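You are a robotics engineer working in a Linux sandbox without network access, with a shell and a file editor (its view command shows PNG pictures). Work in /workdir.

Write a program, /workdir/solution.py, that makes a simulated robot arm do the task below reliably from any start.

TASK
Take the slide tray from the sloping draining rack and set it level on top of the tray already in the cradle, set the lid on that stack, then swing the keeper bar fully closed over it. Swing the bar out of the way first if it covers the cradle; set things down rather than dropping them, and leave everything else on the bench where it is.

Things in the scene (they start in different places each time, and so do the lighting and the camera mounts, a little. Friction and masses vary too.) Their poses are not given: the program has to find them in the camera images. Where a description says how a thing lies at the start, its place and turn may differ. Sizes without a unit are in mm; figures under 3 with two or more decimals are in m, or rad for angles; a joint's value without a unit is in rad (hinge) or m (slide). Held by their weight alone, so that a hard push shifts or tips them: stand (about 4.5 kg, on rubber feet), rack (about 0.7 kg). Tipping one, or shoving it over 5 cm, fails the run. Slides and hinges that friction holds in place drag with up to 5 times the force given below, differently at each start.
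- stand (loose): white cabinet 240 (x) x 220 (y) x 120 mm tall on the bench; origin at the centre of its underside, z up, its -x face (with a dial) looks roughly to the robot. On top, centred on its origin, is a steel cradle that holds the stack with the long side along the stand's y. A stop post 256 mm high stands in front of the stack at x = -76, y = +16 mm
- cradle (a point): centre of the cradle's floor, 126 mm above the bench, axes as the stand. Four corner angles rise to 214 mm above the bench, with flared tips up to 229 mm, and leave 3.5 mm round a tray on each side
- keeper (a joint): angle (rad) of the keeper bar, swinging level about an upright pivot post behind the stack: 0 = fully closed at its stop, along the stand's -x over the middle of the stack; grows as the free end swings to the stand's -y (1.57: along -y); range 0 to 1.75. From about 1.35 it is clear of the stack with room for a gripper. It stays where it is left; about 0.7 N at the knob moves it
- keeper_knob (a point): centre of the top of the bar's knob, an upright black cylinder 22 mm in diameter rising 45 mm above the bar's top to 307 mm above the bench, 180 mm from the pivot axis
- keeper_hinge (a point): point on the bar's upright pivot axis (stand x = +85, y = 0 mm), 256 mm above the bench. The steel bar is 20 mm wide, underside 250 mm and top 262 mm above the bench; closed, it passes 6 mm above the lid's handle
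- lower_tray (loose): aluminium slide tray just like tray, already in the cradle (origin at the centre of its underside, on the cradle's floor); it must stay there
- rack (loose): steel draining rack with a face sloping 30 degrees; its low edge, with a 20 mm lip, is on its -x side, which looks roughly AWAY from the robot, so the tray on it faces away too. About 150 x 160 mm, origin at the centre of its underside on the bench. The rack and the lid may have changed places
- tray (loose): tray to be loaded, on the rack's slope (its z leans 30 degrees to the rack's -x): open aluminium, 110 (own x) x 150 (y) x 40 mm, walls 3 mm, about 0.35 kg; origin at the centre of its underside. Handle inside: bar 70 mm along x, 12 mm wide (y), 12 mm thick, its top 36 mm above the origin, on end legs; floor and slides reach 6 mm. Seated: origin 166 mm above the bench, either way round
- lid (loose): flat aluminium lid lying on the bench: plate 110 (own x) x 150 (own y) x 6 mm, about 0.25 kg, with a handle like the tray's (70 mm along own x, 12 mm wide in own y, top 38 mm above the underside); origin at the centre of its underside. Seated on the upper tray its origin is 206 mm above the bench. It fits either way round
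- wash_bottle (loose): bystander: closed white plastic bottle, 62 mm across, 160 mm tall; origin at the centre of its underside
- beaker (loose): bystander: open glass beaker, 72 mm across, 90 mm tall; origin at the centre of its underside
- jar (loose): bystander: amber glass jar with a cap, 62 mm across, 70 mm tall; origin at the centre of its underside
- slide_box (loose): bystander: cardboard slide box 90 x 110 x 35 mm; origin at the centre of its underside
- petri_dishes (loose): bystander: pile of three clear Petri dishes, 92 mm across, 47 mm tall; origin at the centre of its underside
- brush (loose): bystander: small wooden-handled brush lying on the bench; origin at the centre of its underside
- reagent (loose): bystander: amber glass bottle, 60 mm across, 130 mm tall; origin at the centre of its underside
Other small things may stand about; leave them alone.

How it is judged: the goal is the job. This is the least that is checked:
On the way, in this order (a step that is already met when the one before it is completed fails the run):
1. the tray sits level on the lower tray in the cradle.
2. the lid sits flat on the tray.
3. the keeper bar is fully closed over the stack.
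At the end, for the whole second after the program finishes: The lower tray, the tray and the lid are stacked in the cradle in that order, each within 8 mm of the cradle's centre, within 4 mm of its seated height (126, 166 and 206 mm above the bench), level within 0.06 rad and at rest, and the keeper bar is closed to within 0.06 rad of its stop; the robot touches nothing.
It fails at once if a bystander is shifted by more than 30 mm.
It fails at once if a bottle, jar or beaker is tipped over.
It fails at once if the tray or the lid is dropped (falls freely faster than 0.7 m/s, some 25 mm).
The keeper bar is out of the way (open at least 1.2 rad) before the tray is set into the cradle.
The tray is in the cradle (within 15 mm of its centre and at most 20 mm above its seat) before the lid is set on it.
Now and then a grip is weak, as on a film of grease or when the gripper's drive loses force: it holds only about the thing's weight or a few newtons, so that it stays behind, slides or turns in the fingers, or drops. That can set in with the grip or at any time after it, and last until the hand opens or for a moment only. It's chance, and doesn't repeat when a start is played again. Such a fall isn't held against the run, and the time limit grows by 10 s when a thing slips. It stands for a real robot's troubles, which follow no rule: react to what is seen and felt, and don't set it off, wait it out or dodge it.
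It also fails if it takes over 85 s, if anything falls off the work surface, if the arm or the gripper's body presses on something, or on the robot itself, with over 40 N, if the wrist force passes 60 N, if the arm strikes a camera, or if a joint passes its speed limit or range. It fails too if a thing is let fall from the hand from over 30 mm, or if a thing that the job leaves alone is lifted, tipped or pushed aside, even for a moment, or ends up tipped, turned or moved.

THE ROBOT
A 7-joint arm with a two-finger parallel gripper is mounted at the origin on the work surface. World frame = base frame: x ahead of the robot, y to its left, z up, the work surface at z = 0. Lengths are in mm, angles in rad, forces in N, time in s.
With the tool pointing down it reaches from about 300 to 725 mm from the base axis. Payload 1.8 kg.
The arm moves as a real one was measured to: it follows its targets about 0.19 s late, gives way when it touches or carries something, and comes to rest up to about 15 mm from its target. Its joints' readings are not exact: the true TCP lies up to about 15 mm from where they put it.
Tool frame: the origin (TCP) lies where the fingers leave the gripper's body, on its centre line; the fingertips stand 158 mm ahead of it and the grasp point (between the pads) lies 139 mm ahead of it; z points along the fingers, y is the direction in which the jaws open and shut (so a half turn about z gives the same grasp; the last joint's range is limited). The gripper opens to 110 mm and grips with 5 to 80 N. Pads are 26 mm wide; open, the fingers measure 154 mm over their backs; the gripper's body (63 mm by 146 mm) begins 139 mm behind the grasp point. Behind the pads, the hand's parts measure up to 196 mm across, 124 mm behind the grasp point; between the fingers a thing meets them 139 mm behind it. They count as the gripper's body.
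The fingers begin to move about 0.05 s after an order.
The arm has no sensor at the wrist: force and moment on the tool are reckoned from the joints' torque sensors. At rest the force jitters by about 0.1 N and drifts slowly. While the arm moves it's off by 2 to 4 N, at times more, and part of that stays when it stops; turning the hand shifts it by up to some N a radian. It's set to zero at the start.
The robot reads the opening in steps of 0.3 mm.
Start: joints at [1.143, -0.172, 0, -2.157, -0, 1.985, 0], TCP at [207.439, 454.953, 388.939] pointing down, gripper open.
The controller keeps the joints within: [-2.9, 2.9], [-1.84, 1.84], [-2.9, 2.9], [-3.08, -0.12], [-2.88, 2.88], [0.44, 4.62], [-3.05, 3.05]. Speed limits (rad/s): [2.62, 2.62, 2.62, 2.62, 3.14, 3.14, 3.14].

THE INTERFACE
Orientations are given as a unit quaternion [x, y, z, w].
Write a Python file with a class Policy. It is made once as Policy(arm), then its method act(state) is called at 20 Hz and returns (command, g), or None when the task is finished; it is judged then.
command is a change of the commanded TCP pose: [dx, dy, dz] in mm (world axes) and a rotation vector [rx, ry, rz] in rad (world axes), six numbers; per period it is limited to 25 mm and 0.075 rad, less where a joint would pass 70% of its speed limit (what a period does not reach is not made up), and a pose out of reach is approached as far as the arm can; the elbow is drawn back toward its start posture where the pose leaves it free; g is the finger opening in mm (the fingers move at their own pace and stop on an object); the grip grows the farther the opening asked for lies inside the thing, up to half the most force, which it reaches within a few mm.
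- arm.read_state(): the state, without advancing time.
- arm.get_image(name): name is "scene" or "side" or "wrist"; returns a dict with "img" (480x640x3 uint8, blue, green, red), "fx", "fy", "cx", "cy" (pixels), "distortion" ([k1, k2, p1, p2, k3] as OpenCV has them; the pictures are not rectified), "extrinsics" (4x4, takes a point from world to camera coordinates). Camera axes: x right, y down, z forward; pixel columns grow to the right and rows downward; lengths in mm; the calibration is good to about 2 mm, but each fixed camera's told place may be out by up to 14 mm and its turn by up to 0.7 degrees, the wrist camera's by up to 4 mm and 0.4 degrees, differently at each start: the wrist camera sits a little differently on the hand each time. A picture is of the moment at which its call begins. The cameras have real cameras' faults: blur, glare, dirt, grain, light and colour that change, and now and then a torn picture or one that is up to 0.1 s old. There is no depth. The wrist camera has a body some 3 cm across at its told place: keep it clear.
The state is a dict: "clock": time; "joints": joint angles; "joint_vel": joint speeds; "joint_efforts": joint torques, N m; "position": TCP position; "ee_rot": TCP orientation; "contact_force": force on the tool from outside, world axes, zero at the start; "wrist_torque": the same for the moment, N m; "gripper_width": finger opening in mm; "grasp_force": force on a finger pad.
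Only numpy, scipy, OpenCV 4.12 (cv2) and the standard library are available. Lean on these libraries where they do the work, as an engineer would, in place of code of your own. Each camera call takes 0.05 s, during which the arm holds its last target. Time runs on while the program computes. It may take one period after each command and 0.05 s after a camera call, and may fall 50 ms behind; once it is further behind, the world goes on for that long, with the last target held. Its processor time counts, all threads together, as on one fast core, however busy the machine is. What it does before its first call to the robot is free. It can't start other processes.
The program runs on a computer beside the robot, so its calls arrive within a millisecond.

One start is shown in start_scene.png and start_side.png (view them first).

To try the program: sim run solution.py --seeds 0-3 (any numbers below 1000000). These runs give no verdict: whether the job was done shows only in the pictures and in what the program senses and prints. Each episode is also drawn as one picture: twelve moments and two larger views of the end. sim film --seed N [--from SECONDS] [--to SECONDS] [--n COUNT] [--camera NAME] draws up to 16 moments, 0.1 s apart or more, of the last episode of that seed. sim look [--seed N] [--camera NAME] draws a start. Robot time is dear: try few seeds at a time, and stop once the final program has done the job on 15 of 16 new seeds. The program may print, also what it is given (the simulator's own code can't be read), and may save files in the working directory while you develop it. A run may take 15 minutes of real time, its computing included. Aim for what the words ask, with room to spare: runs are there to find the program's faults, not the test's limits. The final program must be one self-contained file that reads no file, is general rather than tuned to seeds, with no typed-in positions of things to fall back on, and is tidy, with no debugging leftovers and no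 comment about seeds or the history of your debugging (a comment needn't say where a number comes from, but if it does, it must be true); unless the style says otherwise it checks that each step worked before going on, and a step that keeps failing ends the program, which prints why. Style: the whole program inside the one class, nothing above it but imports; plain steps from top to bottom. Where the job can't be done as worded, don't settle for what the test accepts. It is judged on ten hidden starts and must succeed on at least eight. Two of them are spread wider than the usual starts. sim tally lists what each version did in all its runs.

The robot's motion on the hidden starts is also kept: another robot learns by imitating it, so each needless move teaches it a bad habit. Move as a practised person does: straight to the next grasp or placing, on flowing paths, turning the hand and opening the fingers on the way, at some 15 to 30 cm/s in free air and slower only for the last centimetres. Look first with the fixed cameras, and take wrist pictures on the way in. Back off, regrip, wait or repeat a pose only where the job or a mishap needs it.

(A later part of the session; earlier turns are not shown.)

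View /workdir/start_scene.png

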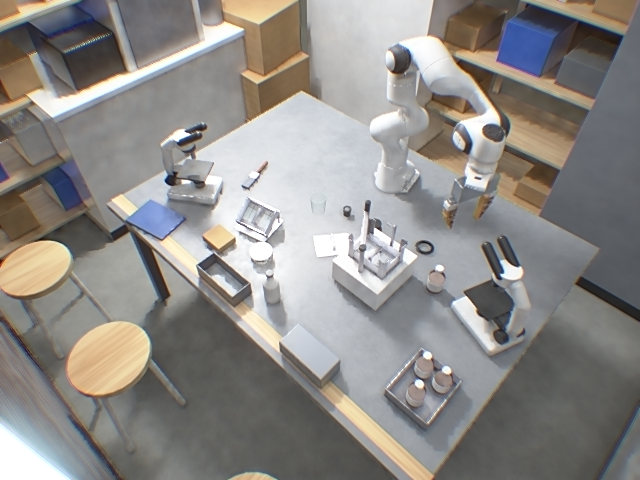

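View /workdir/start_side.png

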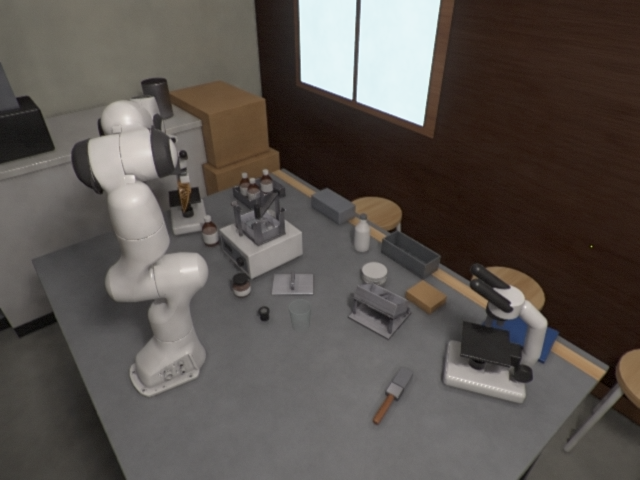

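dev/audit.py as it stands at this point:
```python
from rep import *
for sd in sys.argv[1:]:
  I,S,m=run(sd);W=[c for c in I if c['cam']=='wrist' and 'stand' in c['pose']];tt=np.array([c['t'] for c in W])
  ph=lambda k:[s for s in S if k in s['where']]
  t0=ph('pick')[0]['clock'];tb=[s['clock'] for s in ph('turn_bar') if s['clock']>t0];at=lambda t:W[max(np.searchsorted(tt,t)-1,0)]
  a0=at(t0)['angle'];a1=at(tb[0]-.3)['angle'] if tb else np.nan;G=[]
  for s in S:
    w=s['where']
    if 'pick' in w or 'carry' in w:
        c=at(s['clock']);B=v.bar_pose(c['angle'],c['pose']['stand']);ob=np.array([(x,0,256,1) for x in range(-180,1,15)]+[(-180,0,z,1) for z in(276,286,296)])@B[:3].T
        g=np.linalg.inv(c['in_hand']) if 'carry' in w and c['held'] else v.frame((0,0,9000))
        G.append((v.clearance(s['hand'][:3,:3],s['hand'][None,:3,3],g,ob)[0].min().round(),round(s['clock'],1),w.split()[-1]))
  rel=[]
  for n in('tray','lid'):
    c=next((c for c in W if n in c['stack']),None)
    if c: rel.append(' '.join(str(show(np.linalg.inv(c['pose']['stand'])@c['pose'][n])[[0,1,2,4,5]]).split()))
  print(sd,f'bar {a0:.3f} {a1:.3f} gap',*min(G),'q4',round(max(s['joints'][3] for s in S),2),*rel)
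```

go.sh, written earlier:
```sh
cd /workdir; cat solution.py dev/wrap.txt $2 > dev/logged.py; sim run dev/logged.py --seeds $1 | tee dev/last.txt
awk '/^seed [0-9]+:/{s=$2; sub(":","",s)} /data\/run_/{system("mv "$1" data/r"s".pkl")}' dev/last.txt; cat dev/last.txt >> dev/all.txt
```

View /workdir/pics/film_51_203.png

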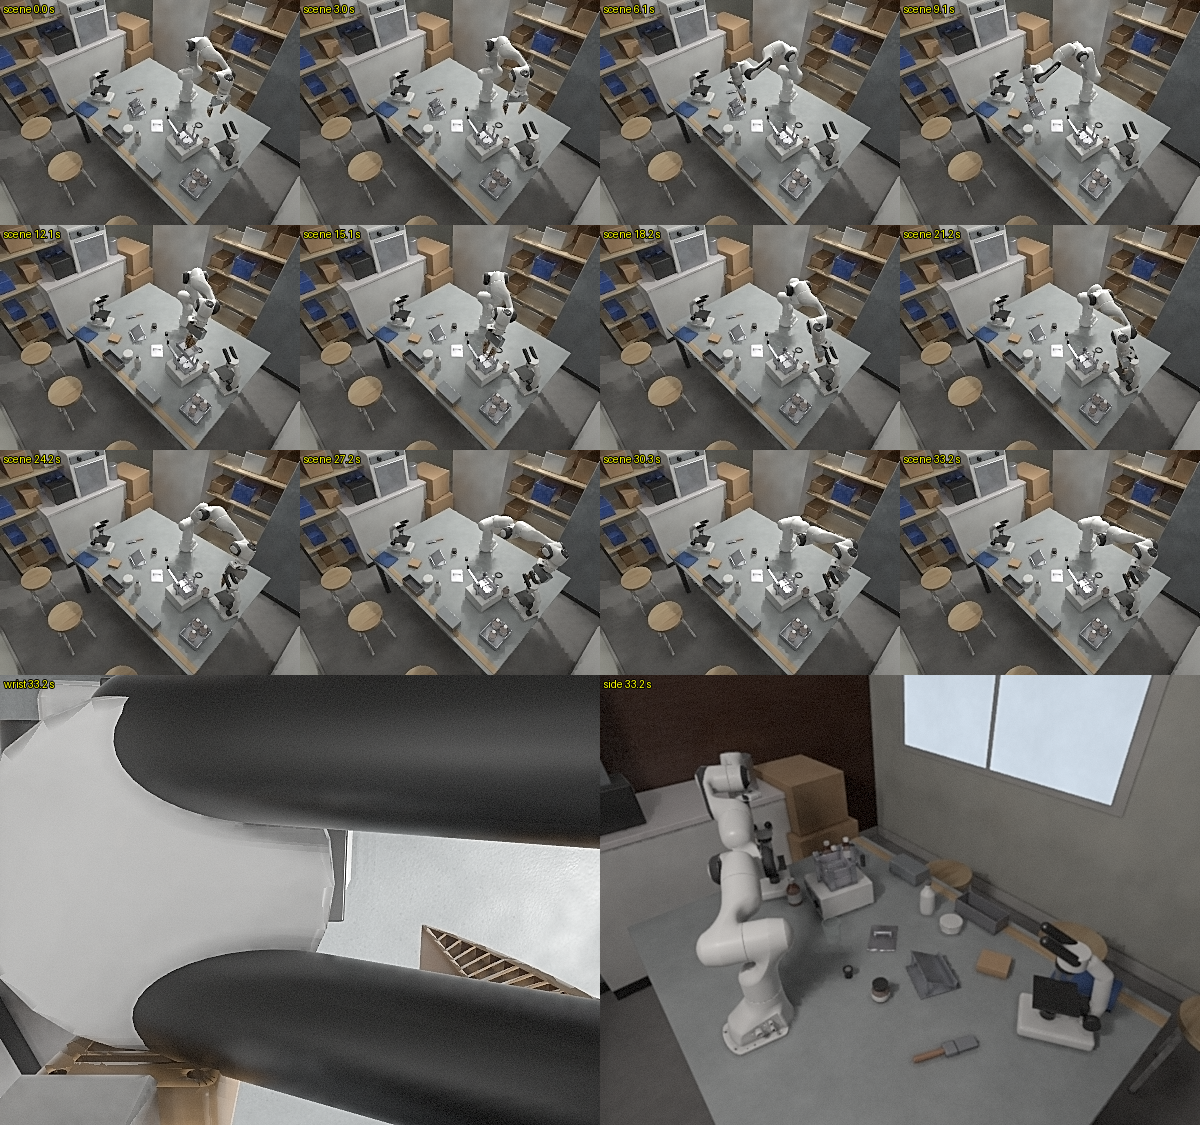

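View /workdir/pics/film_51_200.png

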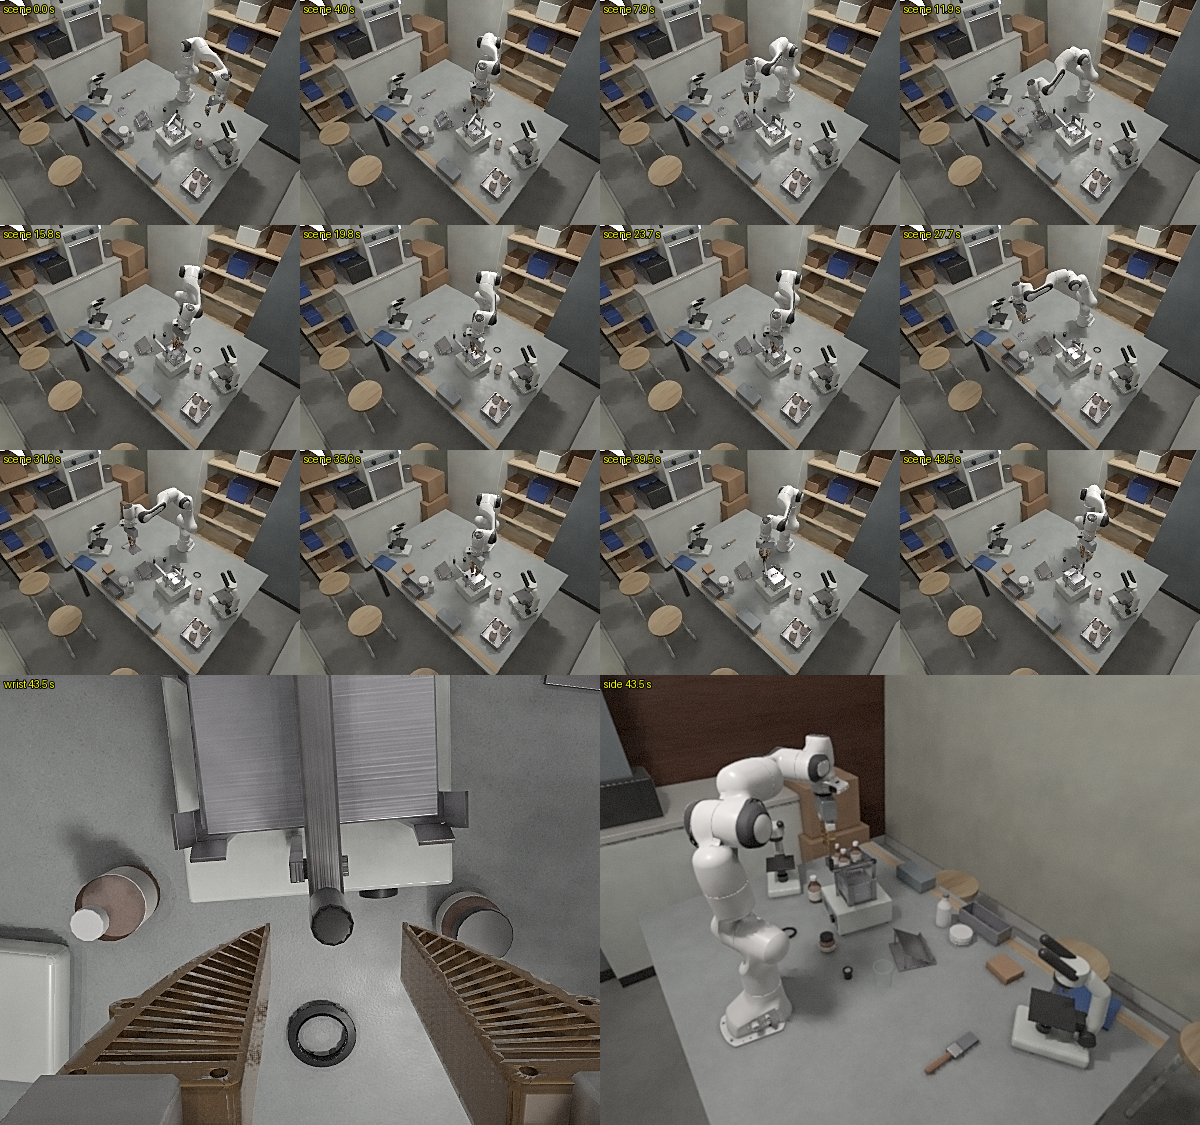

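```bash
cd /workdir && cat dev/probe0.py dev/t2.py; ls data | head -80; sim film --seed 200 --from 14.5 --to 22 --n 16 --camera wrist
```

```text
import numpy as np, pickle, os, time
class Policy:
    def __init__(s, arm):
        s.arm=arm
    def act(s, st):
        d={'st':st}
        for n in ('scene','side','wrist'):
            d[n]=[s.arm.get_image(n) for _ in range(3 if n!='wrist' else 1)]
        name='data/start_%d.pkl'%time.time_ns()
        pickle.dump(d,open(name,'wb'))
        print(name)
        return None
from vis import *
from multiprocessing import Pool
def one(s):
    d=load(f'data/s{s}.pkl');v.arm=Arm(d);v.sense(d['st']);t=time.process_time()
    res=[];fits=[]
    v.search_bench=lambda *a:(res.append(Policy.search_bench(v,*a)),res[-1])[1]
    v.fit=lambda *a:(fits.append(Policy.fit(v,*a)),fits[-1])[1]
    v.calibrate_wrist_camera();v.survey_bench();t1=time.process_time();a=v.choose_open_angle(('tray','lid'));t2=time.process_time()
    cal=(np.linalg.inv(v.hand)@fits[0][0])[:3,3]
    txt=f'{s} cal {cal.round(1)} {fits[0][1]:.2f} '+' | '.join(f'{r[0]:.2f} d{np.linalg.norm(v.between(*r[2])[:3]):.0f}' for r in res)+f' bar {v.angle:.2f}->{a} t {t1-t:.1f} {t2-t1:.2f}'
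    for n in('tray','lid'):
        c,g,r=v.plan(n,a or v.angle);txt+=f"\n     {n} {(np.linalg.inv(v.pose['stand'])@v.pose[n])[:2,3].round()} {c:.0f} {np.hstack(r.get('info',[0])).round(2)}"
    view=v.align(v.fixed_views())[0]
    I=cv2.resize(view['image'],None,fx=2,fy=2)
    for n,k in zip(('stand','rack+tray','lid'),('stand','tray','lid')): draw(I,view,v.coarse[n],v.pose[k],sc=2)
    draw(I,view,v.coarse['bar'],v.bar_pose(v.angle),(0,0,255),2)
    draw(I,view,v.coarse['bottle'],res[3][1],(255,0,0),2)
    return txt,I[330:650,400:880],cal
R=Pool(4).map(one,range(int(sys.argv[1]),int(sys.argv[2])))
for t in R: print(t[0])
print(np.mean([r[2] for r in R],0),np.std([r[2] for r in R],0))
cv2.imwrite('m.png',np.vstack([np.hstack([r[1] for r in R[k:k+4]]) for k in range(0,len(R),4)]))
r0.pkl
r1.pkl
r10.pkl
r100.pkl
r101.pkl
r10i.pkl
r11.pkl
r11i.pkl
r13.pkl
r13a.pkl
r14.pkl
r15.pkl
r1i.pkl
r2.pkl
r3.pkl
r3i.pkl
r4.pkl
r4i.pkl
r5.pkl
r5i.pkl
r6.pkl
r7.pkl
r7i.pkl
r8.pkl
r9.pkl
r9i.pkl
s0.pkl
s1.pkl
s10.pkl
s11.pkl
s12.pkl
s13.pkl
s14.pkl
s15.pkl
s16.pkl
s17.pkl
s18.pkl
s19.pkl
s2.pkl
s20.pkl
s21.pkl
s22.pkl
s23.pkl
s3.pkl
s4.pkl
s5.pkl
s6.pkl
s7.pkl
s8.pkl
s9.pkl
survey.pkl
tr0.png
tr100.png
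tr101.png
tr13.png
tr13a.png
tr14.png
tr15.png
tr2.png
tr6.png
tr8.png
picture: /workdir/pics/part_1_200.png
```

View /workdir/pics/part_1_200.png

```bash
cd /workdir && export OMP_NUM_THREADS=1; sim run dev/probe0.py --seeds 24-46,203 > dev/last.txt; awk '/^seed [0-9]+:/{s=$2; sub(":","",s)} /data\/start_/{system("mv "$1" data/s"s".pkl")}' dev/last.txt; head -4 dev/last.txt; cp data/s203.pkl data/s47.pkl; python3 dev/t2.py 24 48 | grep cal; cat dev/vis.py
```

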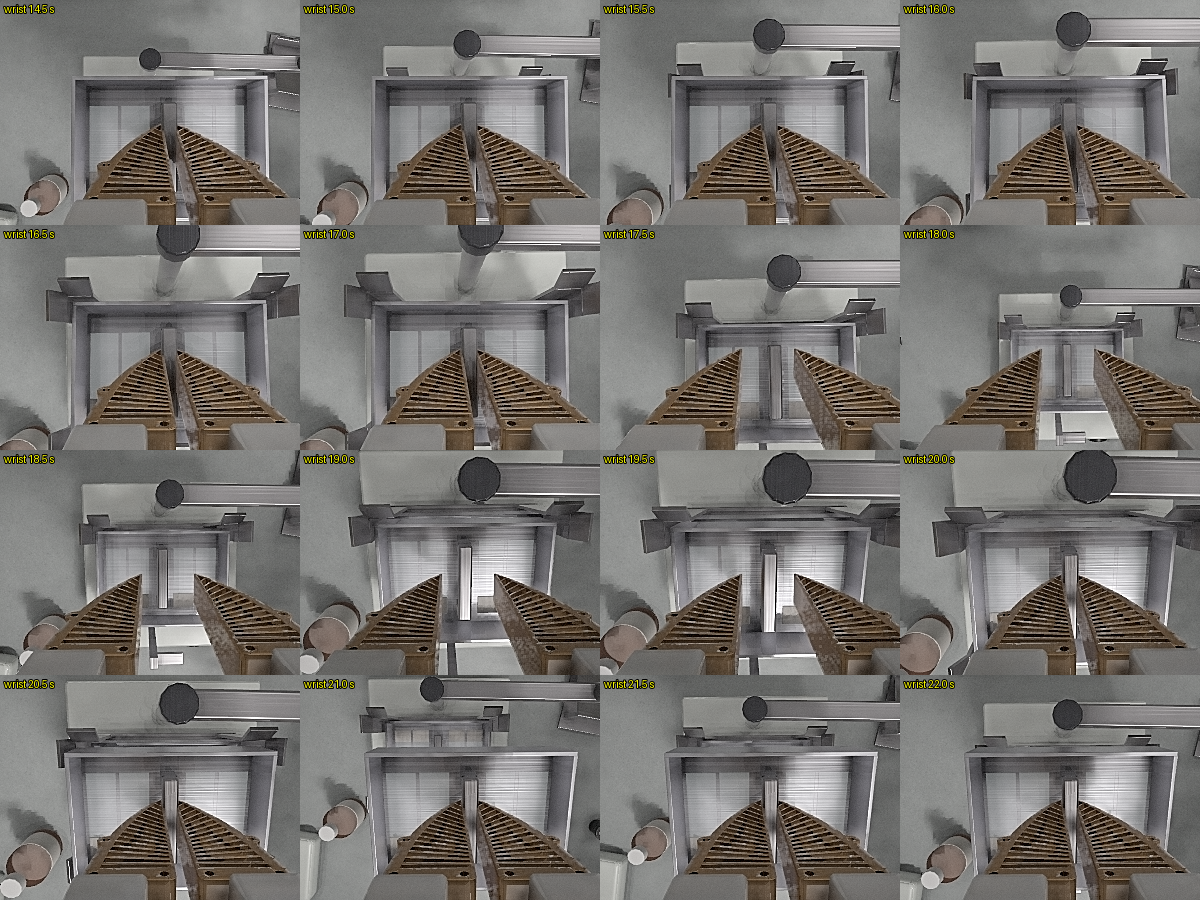

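```text
seed 24: ran (1.65 s)
  peaks (forces smoothed over 0.04 s; joint_speed as a share of its limit): {'wrist_N': 0.04, 'joint_speed': 0.0}
  printed:
    data/start_1799220699781538312.pkl
24 cal [ 4.4 -2.4  1.1] 0.78 0.41 d15 | 0.48 d3 | 0.52 d12 | 0.49 d11 | 0.42 d22 bar 0.54->1.53 t 1.9 0.08
25 cal [-0.  -2.  -0.4] 0.83 0.38 d26 | 0.46 d9 | 0.43 d13 | 0.43 d3 | 0.34 d23 bar 1.34->1.4 t 2.1 0.09
26 cal [-1.9 -0.2 -0.9] 0.73 0.38 d15 | 0.53 d15 | 0.59 d6 | 0.54 d12 | 0.36 d15 bar 0.62->1.53 t 2.0 0.13
27 cal [2.4 3.6 1.2] 0.84 0.36 d38 | 0.42 d9 | 0.47 d0 | 0.50 d7 | 0.31 d32 bar 1.26->1.53 t 2.2 0.14
28 cal [ 4.2 -0.7  1. ] 0.65 0.36 d43 | 0.45 d12 | 0.60 d17 | 0.44 d9 | 0.30 d34 bar 1.32->1.53 t 2.0 0.11
29 cal [-0.6  1.2 -1.8] 0.75 0.40 d28 | 0.46 d13 | 0.61 d12 | 0.50 d9 | 0.44 d20 bar 0.96->1.53 t 2.1 0.10
30 cal [-0.1  0.5  1.4] 0.75 0.37 d9 | 0.41 d11 | 0.51 d21 | 0.49 d15 | 0.31 d32 bar 0.50->1.53 t 2.1 0.13
31 cal [ 3.4  4.2 -0.9] 0.80 0.34 d25 | 0.44 d9 | 0.52 d20 | 0.54 d15 | 0.36 d32 bar 0.40->1.4 t 2.1 0.09
32 cal [ 1.5  0.  -1.8] 0.64 0.41 d42 | 0.47 d11 | 0.59 d3 | 0.44 d25 | 0.37 d16 bar 0.64->1.53 t 2.0 0.08
33 cal [5.1 0.8 0.6] 0.84 0.36 d13 | 0.42 d8 | 0.57 d4 | 0.41 d13 | 0.41 d28 bar 1.06->1.53 t 2.0 0.09
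34 cal [-0.5 -0.5 -0.9] 0.66 0.43 d9 | 0.50 d9 | 0.51 d9 | 0.36 d21 | 0.33 d34 bar 0.96->1.53 t 2.0 0.09
35 cal [-0.5  1.6  2.4] 0.76 0.36 d30 | 0.49 d22 | 0.57 d28 | 0.57 d9 | 0.36 d22 bar 0.46->1.53 t 2.0 0.09
36 cal [2.6 2.3 1.6] 0.80 0.44 d16 | 0.49 d9 | 0.62 d6 | 0.41 d13 | 0.32 d21 bar 0.96->1.53 t 1.9 0.09
37 cal [0.8 0.1 2.4] 0.81 0.39 d24 | 0.47 d19 | 0.62 d30 | 0.49 d8 | 0.32 d7 bar 0.74->1.53 t 1.9 0.09
38 cal [-0.4  1.3 -1.6] 0.67 0.39 d53 | 0.47 d17 | 0.41 d7 | 0.45 d11 | 0.32 d34 bar 0.76->1.53 t 2.0 0.13
39 cal [ 2.7  2.4 -0.5] 0.77 0.37 d27 | 0.46 d3 | 0.57 d13 | 0.36 d3 | 0.26 d15 bar 1.38->None t 2.0 0.18
40 cal [ 1.  -1.9  2.7] 0.66 0.38 d19 | 0.49 d7 | 0.47 d12 | 0.40 d19 | 0.33 d22 bar 0.68->1.53 t 2.0 0.13
41 cal [ 2.7  1.1 -3.2] 0.78 0.36 d13 | 0.51 d18 | 0.63 d12 | 0.48 d15 | 0.34 d26 bar 0.96->1.53 t 2.0 0.16
42 cal [ 1.6 -0.7 -0.5] 0.71 0.36 d38 | 0.41 d11 | 0.52 d4 | 0.51 d8 | 0.30 d28 bar 1.26->1.53 t 2.2 0.09
43 cal [ 4.3  1.1 -1. ] 0.82 0.35 d38 | 0.55 d15 | 0.64 d7 | 0.44 d4 | 0.41 d30 bar 0.42->1.4 t 2.2 0.09
44 cal [ 0.3 -1.5 -2.8] 0.69 0.37 d37 | 0.43 d8 | 0.62 d4 | 0.45 d11 | 0.39 d30 bar 1.46->None t 2.1 0.12
45 cal [-0.4  1.1  0.8] 0.77 0.33 d30 | 0.46 d9 | 0.50 d9 | 0.49 d6 | 0.31 d16 bar 0.34->1.53 t 2.0 0.09
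46 cal [ 4.6  0.6 -0.3] 0.75 0.38 d17 | 0.43 d3 | 0.56 d4 | 0.45 d17 | 0.33 d12 bar 1.46->None t 2.1 0.18
47 cal [1.  1.4 3.5] 0.79 0.22 d21 | 0.26 d20 | 0.29 d34 | 0.30 d34 | 0.24 d9 bar 1.40->None t 1.9 0.20
from util import *
import time,sys
sys.path.insert(0,'/workdir')
from solution import Policy
class Arm:
    def __init__(s,d): s.d=d;s.n=0
    def get_image(s,n): s.n+=1;return s.d[n][s.n%len(s.d[n])]
    def read_state(s): return s.d['st']
v=Policy(None)
def draw(img,view,shape,T,col=(0,255,0),sc=1,screens=()):
    for p in v.outline(view,shape,T,screens)[1]: cv2.circle(img,tuple(np.round(((p+.5)*sc-.5)*8).astype(int)),6,col,-1,cv2.LINE_AA,3)
def und(c,img=None): return cv2.undistort(c['img'] if img is None else img,K(c),c['distortion'])
def show(T): return np.r_[T[:3,3].round(1),Ro.from_matrix(T[:3,:3]).as_euler('ZYX')]
```

```bash
cd /workdir && export OMP_NUM_THREADS=1; cp m.png m_survey.png; cat > dev/t9.py <<'E'
from vis import *
d=load('data/s203.pkl');v.arm=Arm(d);v.sense(d['st'])
V=v.fixed_views()
cv2.imwrite('m.png',np.vstack([np.hstack([w['image'],cv2.cvtColor((np.linalg.norm(w['field'],axis=2)*255).astype(np.uint8),cv2.COLOR_GRAY2BGR)]) for w in V]))
E
python3 dev/t9.py; bash dev/go.sh 200
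```

View /workdir/m.png

View /workdir/m_survey.png

```text
seed 200: ran (38.86 s, 1.91 s of it while the program computed)
  peaks (forces smoothed over 0.04 s; joint_speed as a share of its limit): {'wrist_N': 7.85, 'joint_speed': 0.43}
  printed:
    data/run_1799220769458917409.pkl
    The tray slipped out of the fingers.
    The tray is not seated at 12.3 s; taking it again.
    Done at 37.6 s: tray and lid seated, bar at -0.003 rad.
seed 200 drawn, picture: /workdir/pics/film_76_200.png
1 run
```

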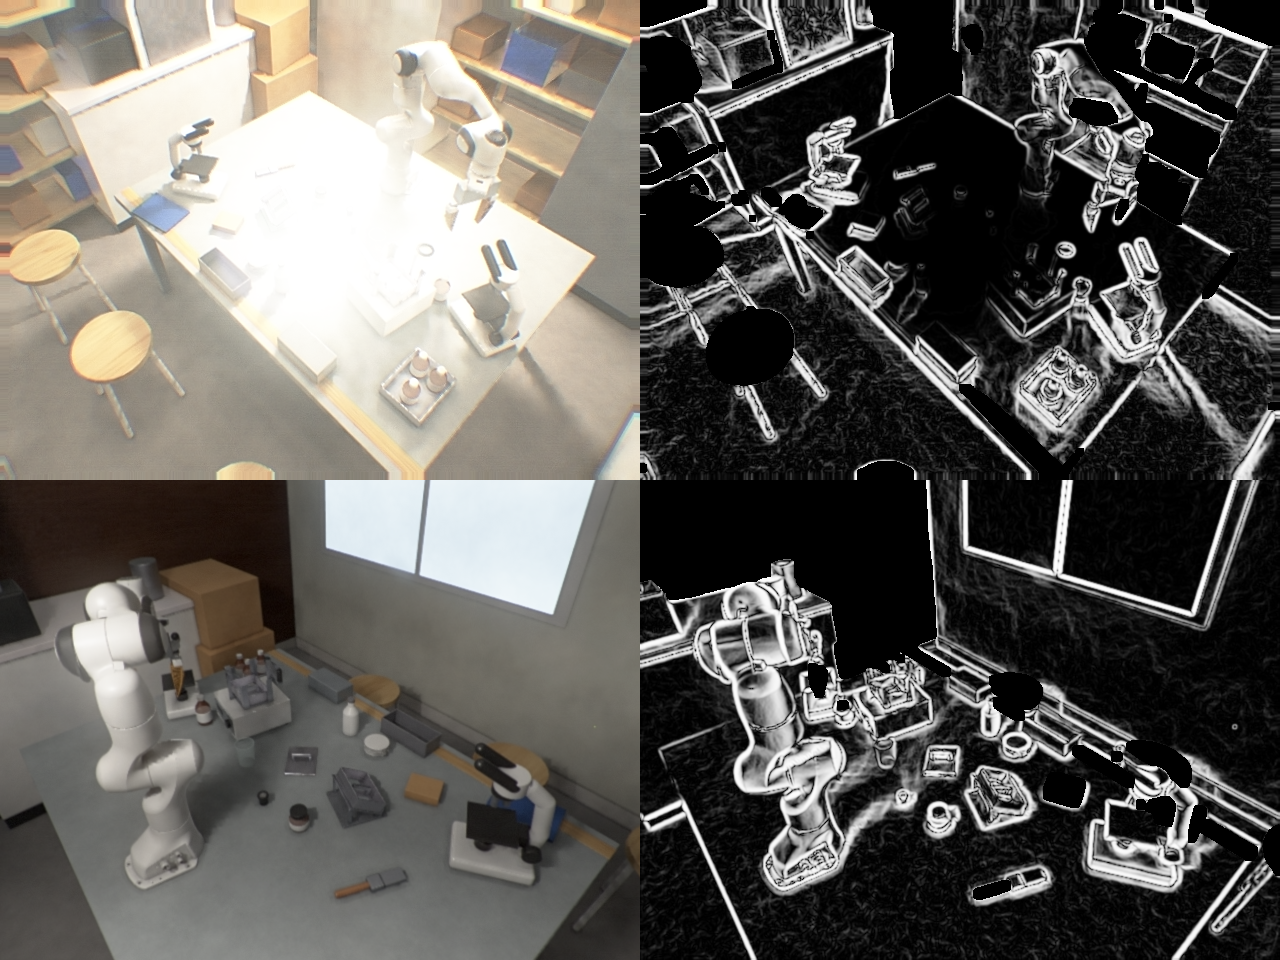

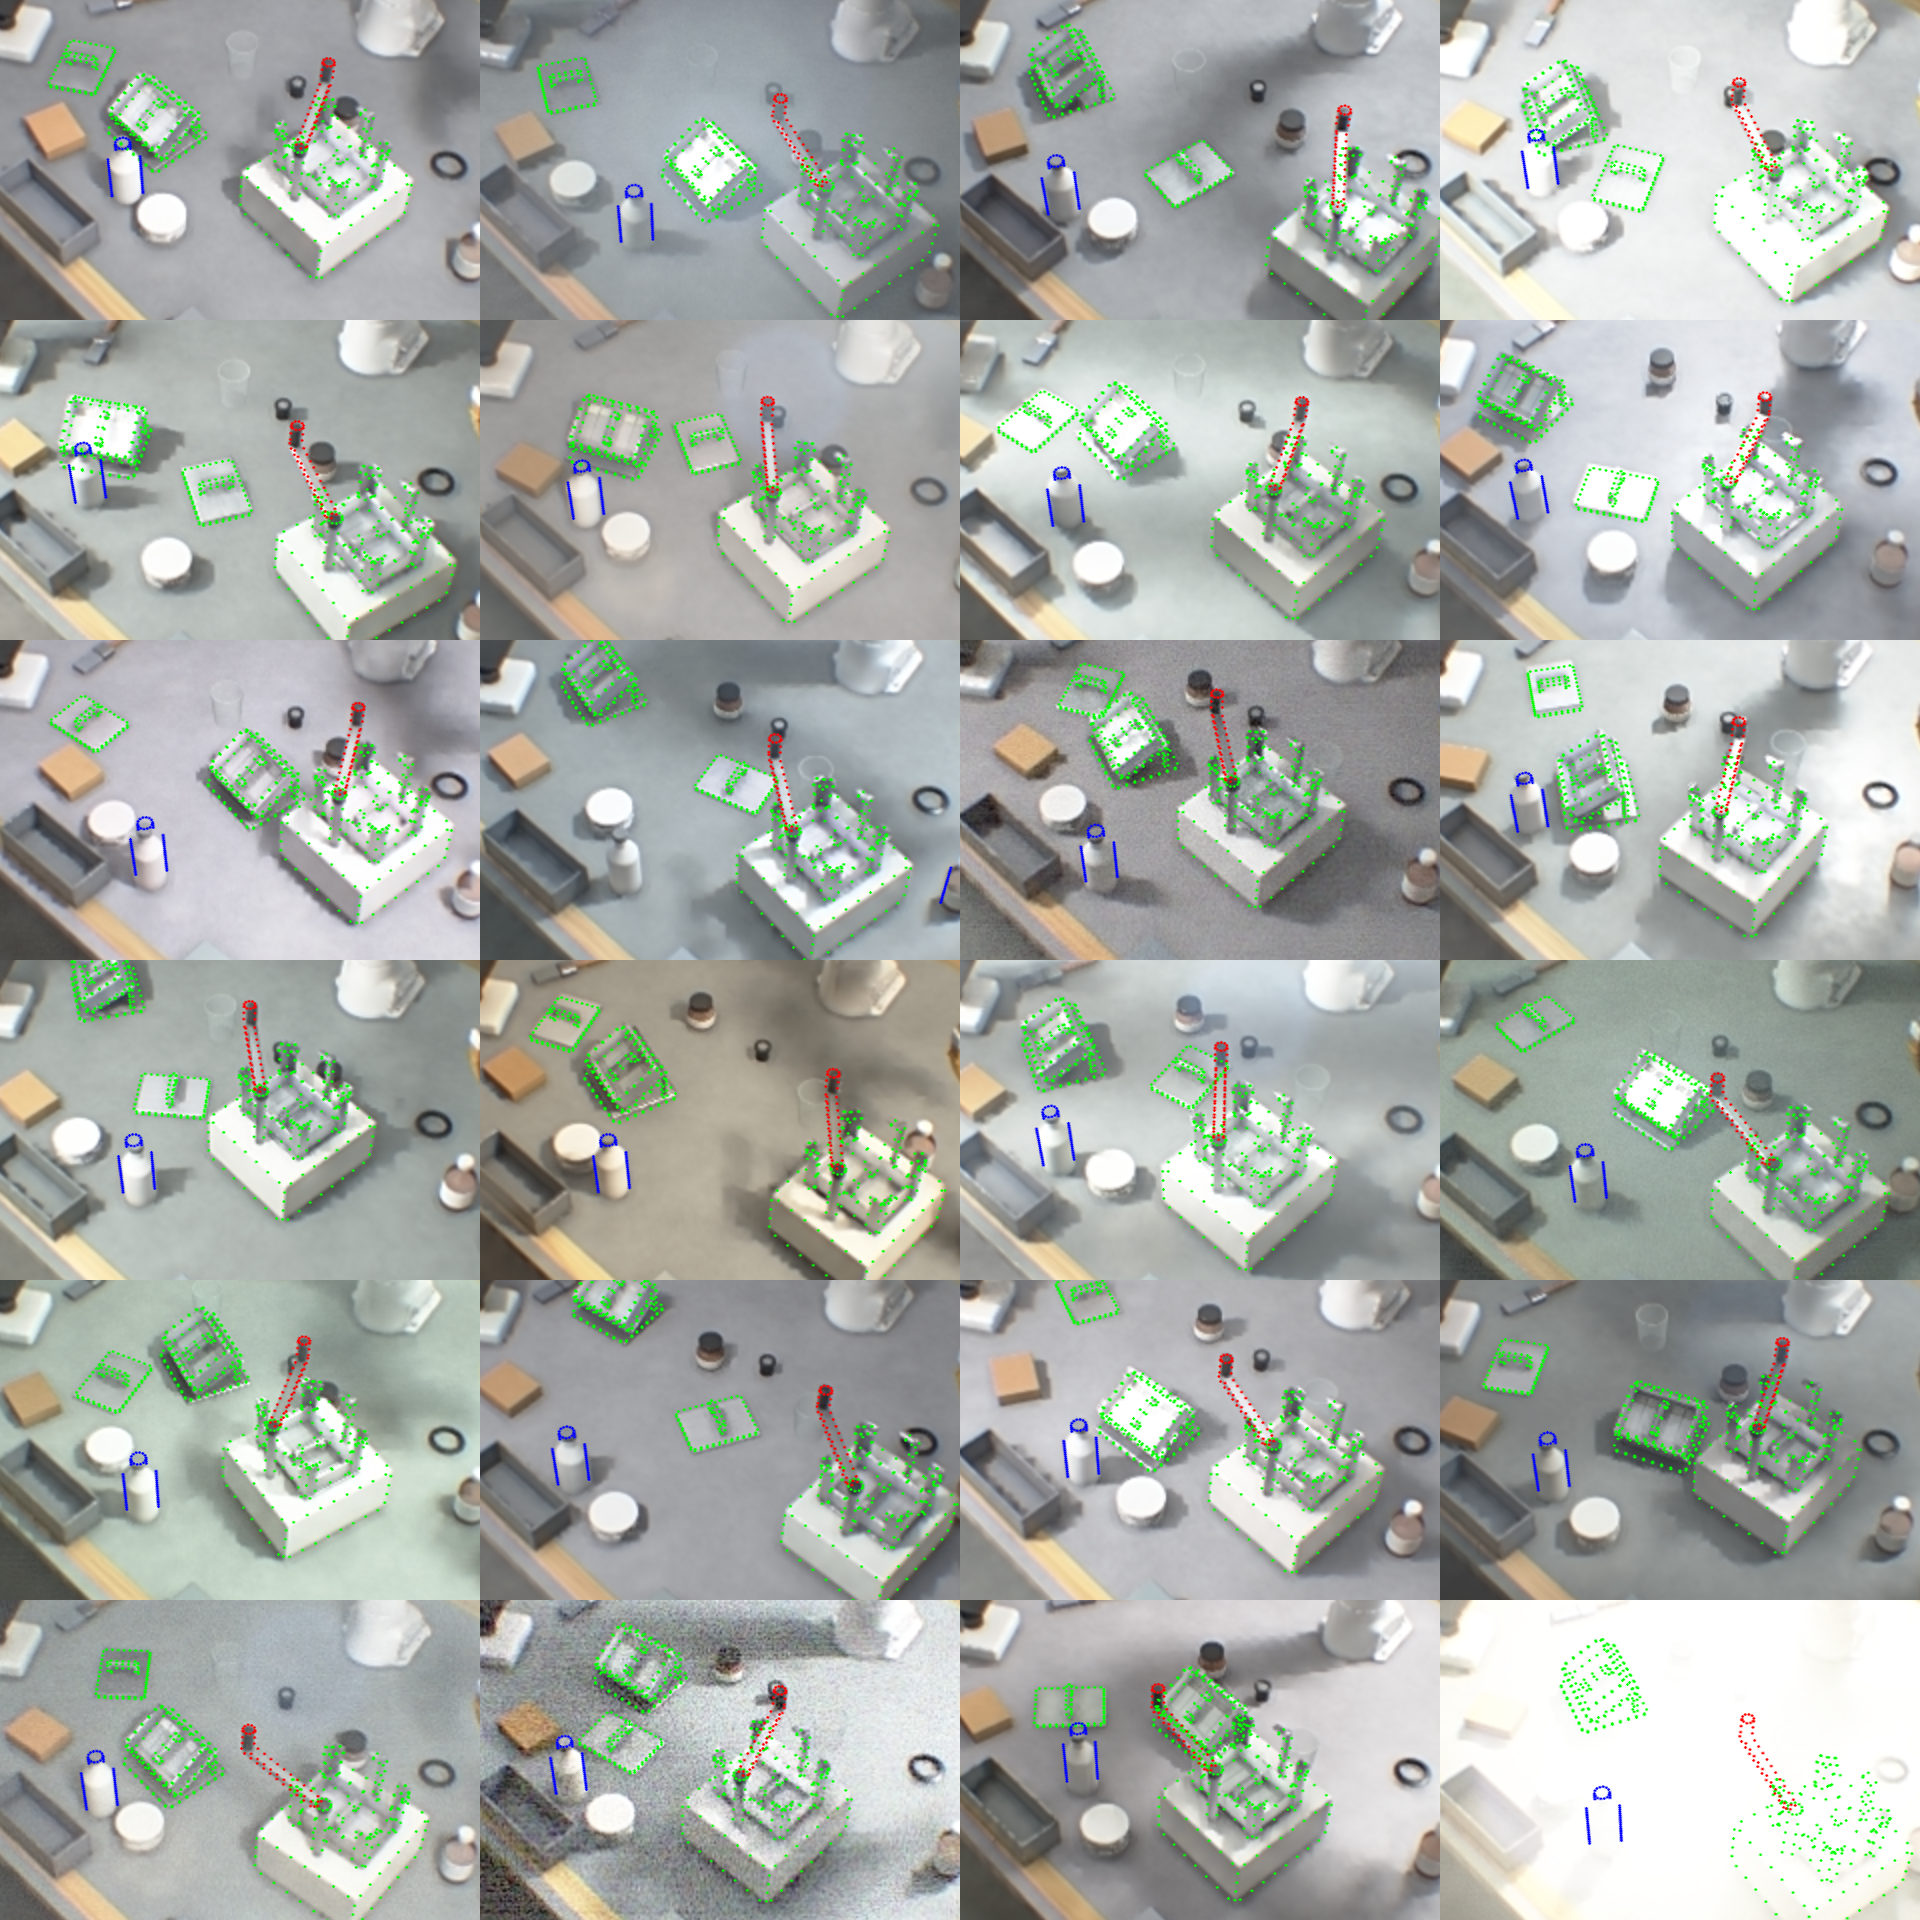

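```bash
cd /workdir && export OMP_NUM_THREADS=1; cat > dev/t10.py <<'E'
from vis import *
rows=[]
for cam in('scene','side','wrist'):
    L=[]
    for s in range(48):
        im=load(f'data/s{s}.pkl')[cam][0]['img'];g=cv2.blur(cv2.cvtColor(im,6),(3,3))
        L.append((cv2.erode(g,np.ones((81,81) if cam!='wrist' else (201,201)))[150:400,150:500].mean(),s,im))
    L.sort(key=lambda x:-x[0]);print(cam,[(int(a),s) for a,s,_ in L[:10]],int(L[24][0]))
    rows.append(np.hstack([cv2.resize(x[2],None,fx=.5,fy=.5) for x in L[:5]]))
cv2.imwrite('m.png',np.vstack(rows))
E
python3 dev/t10.py; python3 dev/audit.py 200; python3 dev/rep.py 200 st 10.5 14 | cut -c1-150; python3 dev/rep.py 200 fit 19 22.5 | cut -c1-250
```

View /workdir/m.png

```text
scene [(167, 47), (99, 16), (95, 29), (94, 27), (93, 38), (88, 44), (79, 25), (75, 20), (75, 17), (73, 22)] 63
side [(116, 31), (90, 26), (89, 45), (88, 10), (87, 7), (84, 46), (79, 29), (78, 4), (74, 8), (73, 16)] 54
wrist [(98, 37), (88, 24), (79, 9), (79, 28), (77, 0), (72, 2), (66, 26), (61, 45), (57, 27), (57, 42)] 39
200 bar 1.523 1.528 gap 17.0 7.4 pick:189 q4 -1.4 [ 1.2 2.6 163. 0.007 0.008] [ 0.6 0.6 203. 0.011 0.035]
10.51 load:169 pick:193                          [585.5 -79.5  85.5] e [ 8.7 -5.6  5.7] [ 0.013  0.001 -0.008] F [-0.5  0.1  1.3] 44.1 0
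10.61 load:169 pick:195 settle:556               [583.9 -79.1  82.8] e [ 7.1 -5.2  3. ] [ 0.01   0.002 -0.008] F [-0.9  0.3  1.1] 44.1 0
10.66 load:169 pick:195 settle:556               [581.2 -78.1  78.7] e [ 4.6 -4.5 -1. ] [ 0.011  0.003 -0.008] F [-0.7  0.2  1. ] 44.1 0
10.76 load:169 pick:195 settle:556               [581.  -76.7  77.6] e [ 4.3 -3.1 -2.1] [ 0.011  0.002 -0.005] F [-1.   0.3  0.4] 44.1 0
10.81 load:169 pick:196 grip:576                 [580.6 -73.8  77.7] e [ 4.  -0.2 -2. ] [ 0.009  0.001 -0.004] F [-0.9  0.3 -0.2] 44.1 0
10.91 load:169 pick:196 grip:576                 [580.  -73.4  78.2] e [ 3.4  0.1 -1.4] [ 0.005  0.002 -0.004] F [-1.   0.9 -1.2] 44.1 0
10.96 load:169 pick:196 grip:576                 [579.6 -73.1  78.8] e [ 2.9  0.5 -0.8] [ 0.002  0.003 -0.004] F [-1.1  0.6 -1.1] 34.8 0
11.01 load:169 pick:196 grip:576                 [579.8 -72.1  79.5] e [ 3.2  1.5 -0.2] [ 0.003  0.002 -0.002] F [-0.9  0.6 -1.1] 18.0 0
11.06 load:169 pick:196 grip:576                 [580.1 -71.6  79.8] e [3.4 2.  0.1] [ 0.004  0.001 -0.   ] F [-1.6 -0.6 -4.1] 9.5 40
11.11 load:169 carry:217                         [580.2 -71.3  79.7] e [ 2.4  2.6 -2.1] [0.005 0.    0.   ] F [-1.   0.9 -1.5] 9.5 40
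11.16 load:169 carry:217                         [580.1 -71.4  79.7] e [ -4.4   5.  -15.3] [0.006 0.    0.001] F [-0.6  1.5 -0.9] 9.5 40
11.26 load:169 carry:217                         [580.1 -71.5  79.8] e [ -7.7   6.2 -21.8] [0.006 0.    0.001] F [-0.8  1.4 -4.2] 8.2 40
11.31 load:169 carry:217                         [581.2 -72.1  81.7] e [-13.4   8.  -33.1] [ 0.006 -0.001  0.003] F [-2.1  1.6 -5.8] 8.2 40
11.41 load:169 carry:218                         [583.3 -72.9  86.3] e [-13.1   8.  -34.9] [0.008 0.008 0.005] F [-4.3  1.3 -6.2] 8.2 40
11.46 load:171 let_go_and_check:280 release:590  [590.1 -75.3 100.7] e [0. 0. 0.] [0. 0. 0.] F [-3.5  1.5 -5.7] 7.6 40
11.56 load:171 let_go_and_check:280 release:590  [594.6 -76.7 109.8] e [ 4.5 -1.4  9.1] [-0.    -0.008 -0.002] F [-0.6  1.6 -1.2] 1.4 0
11.61 load:171 let_go_and_check:280 release:590  [598.4 -77.9 118.8] e [ 8.2 -2.6 18.1] [ 0.    -0.017 -0.004] F [-0.8  0.7  0.8] 10.3 0
11.66 load:171 let_go_and_check:280 release:590  [600.6 -78.4 124.4] e [10.4 -3.2 23.7] [ 0.001 -0.026 -0.005] F [-1.4  0.2  2.2] 27.2 0
11.71 load:171 let_go_and_check:284              [599.7 -77.9 124.7] e [ 8.4 -2.3 21.8] [ 0.003 -0.027 -0.005] F [-0.5  0.3  2.4] 38.1 0
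11.76 load:171 let_go_and_check:284              [593.  -75.4 112.8] e [-5.   2.6 -3.3] [ 0.007 -0.013 -0.003] F [0.5 0.6 2.9] 41.9 0
11.86 load:171 let_go_and_check:284              [589.8 -74.5 105.4] e [-11.1   4.6 -16.3] [ 0.006 -0.004 -0.001] F [-0.9  0.4 -0.2] 43.8 0
11.91 load:171 let_go_and_check:284              [588.1 -73.3  97.3] e [-18.    7.7 -34.6] [0.005 0.005 0.003] F [-1.3  0.5 -2.1] 43.8 0
12.01 load:171 let_go_and_check:284              [590.8 -73.2  99.5] e [-17.3   8.5 -36.2] [0.005 0.004 0.003] F [-2.   0.6 -3.7] 44.1 0
12.06 load:171 let_go_and_check:284              [599.  -74.8 113.2] e [-12.4   8.1 -29. ] [ 0.004 -0.005  0.003] F [-1.8  0.4 -3.3] 44.1 0
12.16 load:171 let_go_and_check:284              [602.9 -76.7 121.9] e [ -9.4   6.6 -22.2] [ 0.003 -0.009  0.004] F [-0.6  0.8 -0.5] 44.1 0
12.21 load:171 let_go_and_check:284              [607.9 -79.8 135.6] e [-5.1  3.7 -9.7] [ 0.003 -0.013  0.002] F [-0.5 -0.  -1.2] 44.1 0
12.31 load:169 pick:192                          [608.7 -80.6 140.5] e [-3.2  2.4 -2.7] [ 0.005 -0.013  0.001] F [-1.9 -0.5 -0.7] 44.1 0
12.36 load:169 pick:192                          [608.4 -81.4 145.2] e [ 3.3 -0.7 15.2] [ 0.011 -0.011  0.   ] F [-1.4 -1.2 -0.4] 44.1 0
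12.46 load:169 pick:192                          [607.6 -81.9 145. ] e [ 5.2 -2.1 20.1] [ 0.012 -0.009  0.   ] F [-1.7 -0.6 -0.4] 44.1 0
12.51 load:169 pick:192                          [604.2 -82.3 139.1] e [ 5.7 -3.8 21.9] [ 0.011 -0.001 -0.003] F [ 0.3 -0.7  1.4] 44.1 0
12.61 load:169 pick:193                          [601.2 -82.2 132.2] e [ 4.1 -4.2 17.6] [ 0.009  0.004 -0.007] F [-0.3  0.3  1.7] 44.1 0
12.66 load:169 pick:193                          [596.  -80.6 117.1] e [ 1.6 -3.6  7.8] [ 0.007  0.011 -0.006] F [-0.9  0.8 -0.1] 44.1 0
12.76 load:169 pick:193                          [594.9 -79.3 111.3] e [ 1.9 -2.7  4.7] [ 0.007  0.01  -0.004] F [-1.5 -0.3 -0.5] 44.1 0
12.81 load:169 pick:193                          [592.6 -76.2 104.3] e [ 2.3 -0.7  2.9] [ 0.007  0.011 -0.001] F [-0.5 -0.5  0.2] 44.1 0
12.91 load:169 pick:193                          [591.  -75.1 101.6] e [ 2.  -0.2  2.9] [ 0.006  0.013 -0.001] F [-1.4 -0.5  1.4] 44.1 0
12.96 load:169 pick:193                          [589.9 -74.4  97. ] e [ 3.6 -0.5  3.5] [0.004 0.011 0.   ] F [-1.6 -0.5  0.9] 44.1 0
13.06 load:169 pick:193                          [590.3 -74.5  94.6] e [ 5.4 -1.1  3.7] [0.003 0.007 0.   ] F [-1.9 -0.7  0.8] 44.1 0
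13.11 load:169 pick:193                          [589.2 -74.1  90.2] e [ 6.9 -1.9  4.5] [0.002 0.004 0.   ] F [-1.7 -0.5  1.2] 44.1 0
13.21 load:169 pick:193                          [587.6 -73.6  87.8] e [ 6.7 -2.   4.7] [0.002 0.004 0.   ] F [-1.  -0.1  0.8] 44.1 0
13.26 load:169 pick:193                          [584.8 -72.8  83. ] e [ 5.7 -2.   3.4] [0.003 0.005 0.   ] F [-1.  -0.6  0.3] 44.1 0
13.36 load:169 pick:196 grip:576                 [583.6 -72.3  80.4] e [ 4.5 -1.5  0.9] [0.003 0.004 0.   ] F [-0.7 -0.3 -0.1] 44.1 0
13.41 load:169 pick:196 grip:576                 [582.2 -71.8  78.1] e [ 3.1 -1.  -1.5] [ 0.003  0.004 -0.   ] F [-0.1 -0.  -0.1] 44.1 0
13.46 load:169 pick:196 grip:576                 [580.5 -71.1  76.1] e [ 1.5 -0.3 -3.4] [ 0.004  0.006 -0.   ] F [ 0.3 -0.5  0.3] 34.8 0
13.51 load:169 pick:196 grip:576                 [578.7 -70.4  74.8] e [-0.3  0.4 -4.7] [0.005 0.009 0.   ] F [ 0.3 -1.1  0.2] 18.0 0
13.56 load:169 pick:196 grip:576                 [578.1 -70.2  74.4] e [-0.9  0.7 -5.1] [0.005 0.01  0.001] F [ 0.6 -1.   0.5] 8.2 40
13.61 load:169 carry:217                         [578.2 -70.2  74.5] e [-2.   1.  -7.2] [0.005 0.01  0.001] F [-0.1 -0.7 -1. ] 8.2 40
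13.66 load:169 carry:217                         [578.3 -70.2  74.6] e [ -8.7   3.5 -20.3] [0.005 0.009 0.001] F [-0.2 -1.  -0.5] 8.2 40
13.76 load:169 carry:217                         [578.3 -70.1  74.8] e [-12.    4.7 -26.7] [0.005 0.009 0.001] F [-0.6 -0.7 -4.2] 8.2 40
13.81 load:169 carry:217                         [580.4 -70.2  77.4] e [-16.6   7.1 -37.2] [0.005 0.005 0.002] F [-2.1 -0.1 -5.5] 8.2 40
13.91 load:169 carry:218                         [583.5 -70.8  82.4] e [-15.2   7.3 -38.5] [0.007 0.011 0.004] F [-3.4  0.7 -6.4] 8.2 40
13.96 load:169 carry:218                         [592.6 -72.7  97.3] e [ -3.5   5.5 -33.3] [0.02  0.044 0.005] F [-2.5  0.4 -5.9] 8.2 40
19.06 z200 held [-8.1 -0.6 25.8 3.132 0.241 3.137] 0.82 166 | held [-12.3 -0. 19. 3.131 0.425 3.141] 0.68 136 | held [-20.6 0.7 21.9 3.134 0.728 -3.133] 0.41 81 | held [-7.4 0.6 21.9 3.13 0.235 3.133] 0.77 156 | stand [526.2 279.4 6.5 -0.196 -0.014 0
19.21 z198 held [-7.8 -0.6 25.7 3.142 0.236 3.14 ] 0.82 166 | held [-7.8 -0.2 28.1 3.136 0.141 3.12 ] 0.56 116 | held [-7.8 -0.6 25.7 -3.142 0.237 3.141] 0.81 164 | held [-20.5 0.8 22.5 3.136 0.727 -3.137] 0.39 77 | stand [526.2 279.3 6.6 -0.195 -0.0
19.36 z198 held [-7.9 -0.6 25.6 3.14 0.236 -3.14 ] 0.84 169 | held [-12.3 0.1 19.5 3.134 0.422 3.128] 0.67 135 | held [-8. 0.7 28.6 3.137 0.232 3.126] 0.62 126 | held [-20.6 0.6 22.5 3.14 0.73 -3.133] 0.41 81 | stand [526.2 279.3 6.7 -0.194 -0.015 0.
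19.61 z198 stand [526. 279.3 6.8 -0.195 -0.014 0.005] 0.70 128 | tray [525.2 281. 170.7 2.939 0.026 0.001] 0.79 193 | tray [525.2 281. 170.7 2.939 0.026 0.001] 0.79 193
19.76 z204 stand [526.8 279.1 7. -0.194 -0.016 0.004] 0.65 123 | tray [525.3 281. 170.9 2.939 0.025 -0. ] 0.78 187 | tray [525.3 281. 170.9 2.939 0.025 -0. ] 0.78 187
19.91 z228 stand [528.6 279.1 6.2 -0.194 -0.022 0.007] 0.72 166 | tray [525.9 280.9 170.9 2.937 0.026 -0. ] 0.77 178 | tray [525.9 280.9 170.9 2.937 0.026 -0. ] 0.77 178
20.06 z266 stand [529.1 278. 6.2 -0.193 -0.023 0.006] 0.75 184 | tray [526.8 280.1 169.2 2.937 0.03 0.002] 0.86 221
20.21 z299 stand [529.8 277.8 6.5 -0.19 -0.024 0.007] 0.75 201 | tray [527.5 279.4 170.1 2.94 0.034 -0.01 ] 0.82 212
20.36 z330 lid [ 603.4 -357.9 0. -0.088 0. 0. ] 0.00 0 | lid [ 558.4 -402.9 -8. -0.208 0. 0. ] 0.00 0
20.51 z355 lid [ 603.4 -357.9 0. -0.088 0. 0. ] 0.00 0 | lid [ 558.4 -402.9 -8. -0.208 0. 0. ] 0.00 0
20.66 z371 lid [ 603.4 -357.9 0. -0.088 0. 0. ] 0.00 0 | lid [ 558.4 -402.9 -8. -0.208 0. 0. ] 0.00 0
20.81 z377 lid [ 603.4 -357.9 0. -0.088 0. 0. ] 0.00 0 | lid [ 558.4 -402.9 -8. -0.208 0. 0. ] 0.00 0
20.96 z371 lid [ 603.4 -357.9 0. -0.088 0. 0. ] 0.00 0 | lid [ 558.4 -402.9 -8. -0.208 0. 0. ] 0.00 0
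21.11 z369 lid [ 603.4 -357.9 0. -0.088 0. 0. ] 0.00 0 | lid [ 558.4 -402.9 -8. -0.208 0. 0. ] 0.00 0
21.26 z368 lid [ 603.4 -357.9 0. -0.088 0. 0. ] 0.00 0 | lid [ 558.4 -402.9 -8. -0.208 0. 0. ] 0.00 0
21.41 z368 lid [ 603.4 -357.9 0. -0.088 0. 0. ] 0.00 0 | lid [ 558.4 -402.9 -8. -0.208 0. 0. ] 0.00 0
21.56 z372 lid [ 603.4 -357.9 0. -0.088 0. 0. ] 0.00 0 | lid [ 558.4 -402.9 -8. -0.208 0. 0. ] 0.00 0
21.71 z372 lid [ 605.1 -367.3 2.9 -0.114 -0.001 0. ] 0.69 50 | lid [ 606.9 -365.2 9.3 -0.153 0.001 0.001] 0.97 72
21.86 z362 lid [ 608.3 -367.1 5.5 -0.122 -0.002 0.001] 0.78 69 | lid [ 606.5 -368.4 7.7 -0.149 -0. -0.003] 0.67 66
22.01 z345 lid [ 607.8 -367.3 5.4 -0.119 -0.001 0.001] 0.84 87
22.16 z328 lid [ 608. -358.9 5.8 -0.122 -0.003 -0. ] 0.37 83 | lid [ 606.6 -368.5 7.2 -0.129 -0.003 -0.001] 0.80 155
22.31 z311 lid [ 605.7 -369.5 5.7 -0.13 -0.008 -0.003] 0.81 188
22.46 z297 lid [ 605.4 -369.1 6.7 -0.128 -0.014 -0.002] 0.82 206
```

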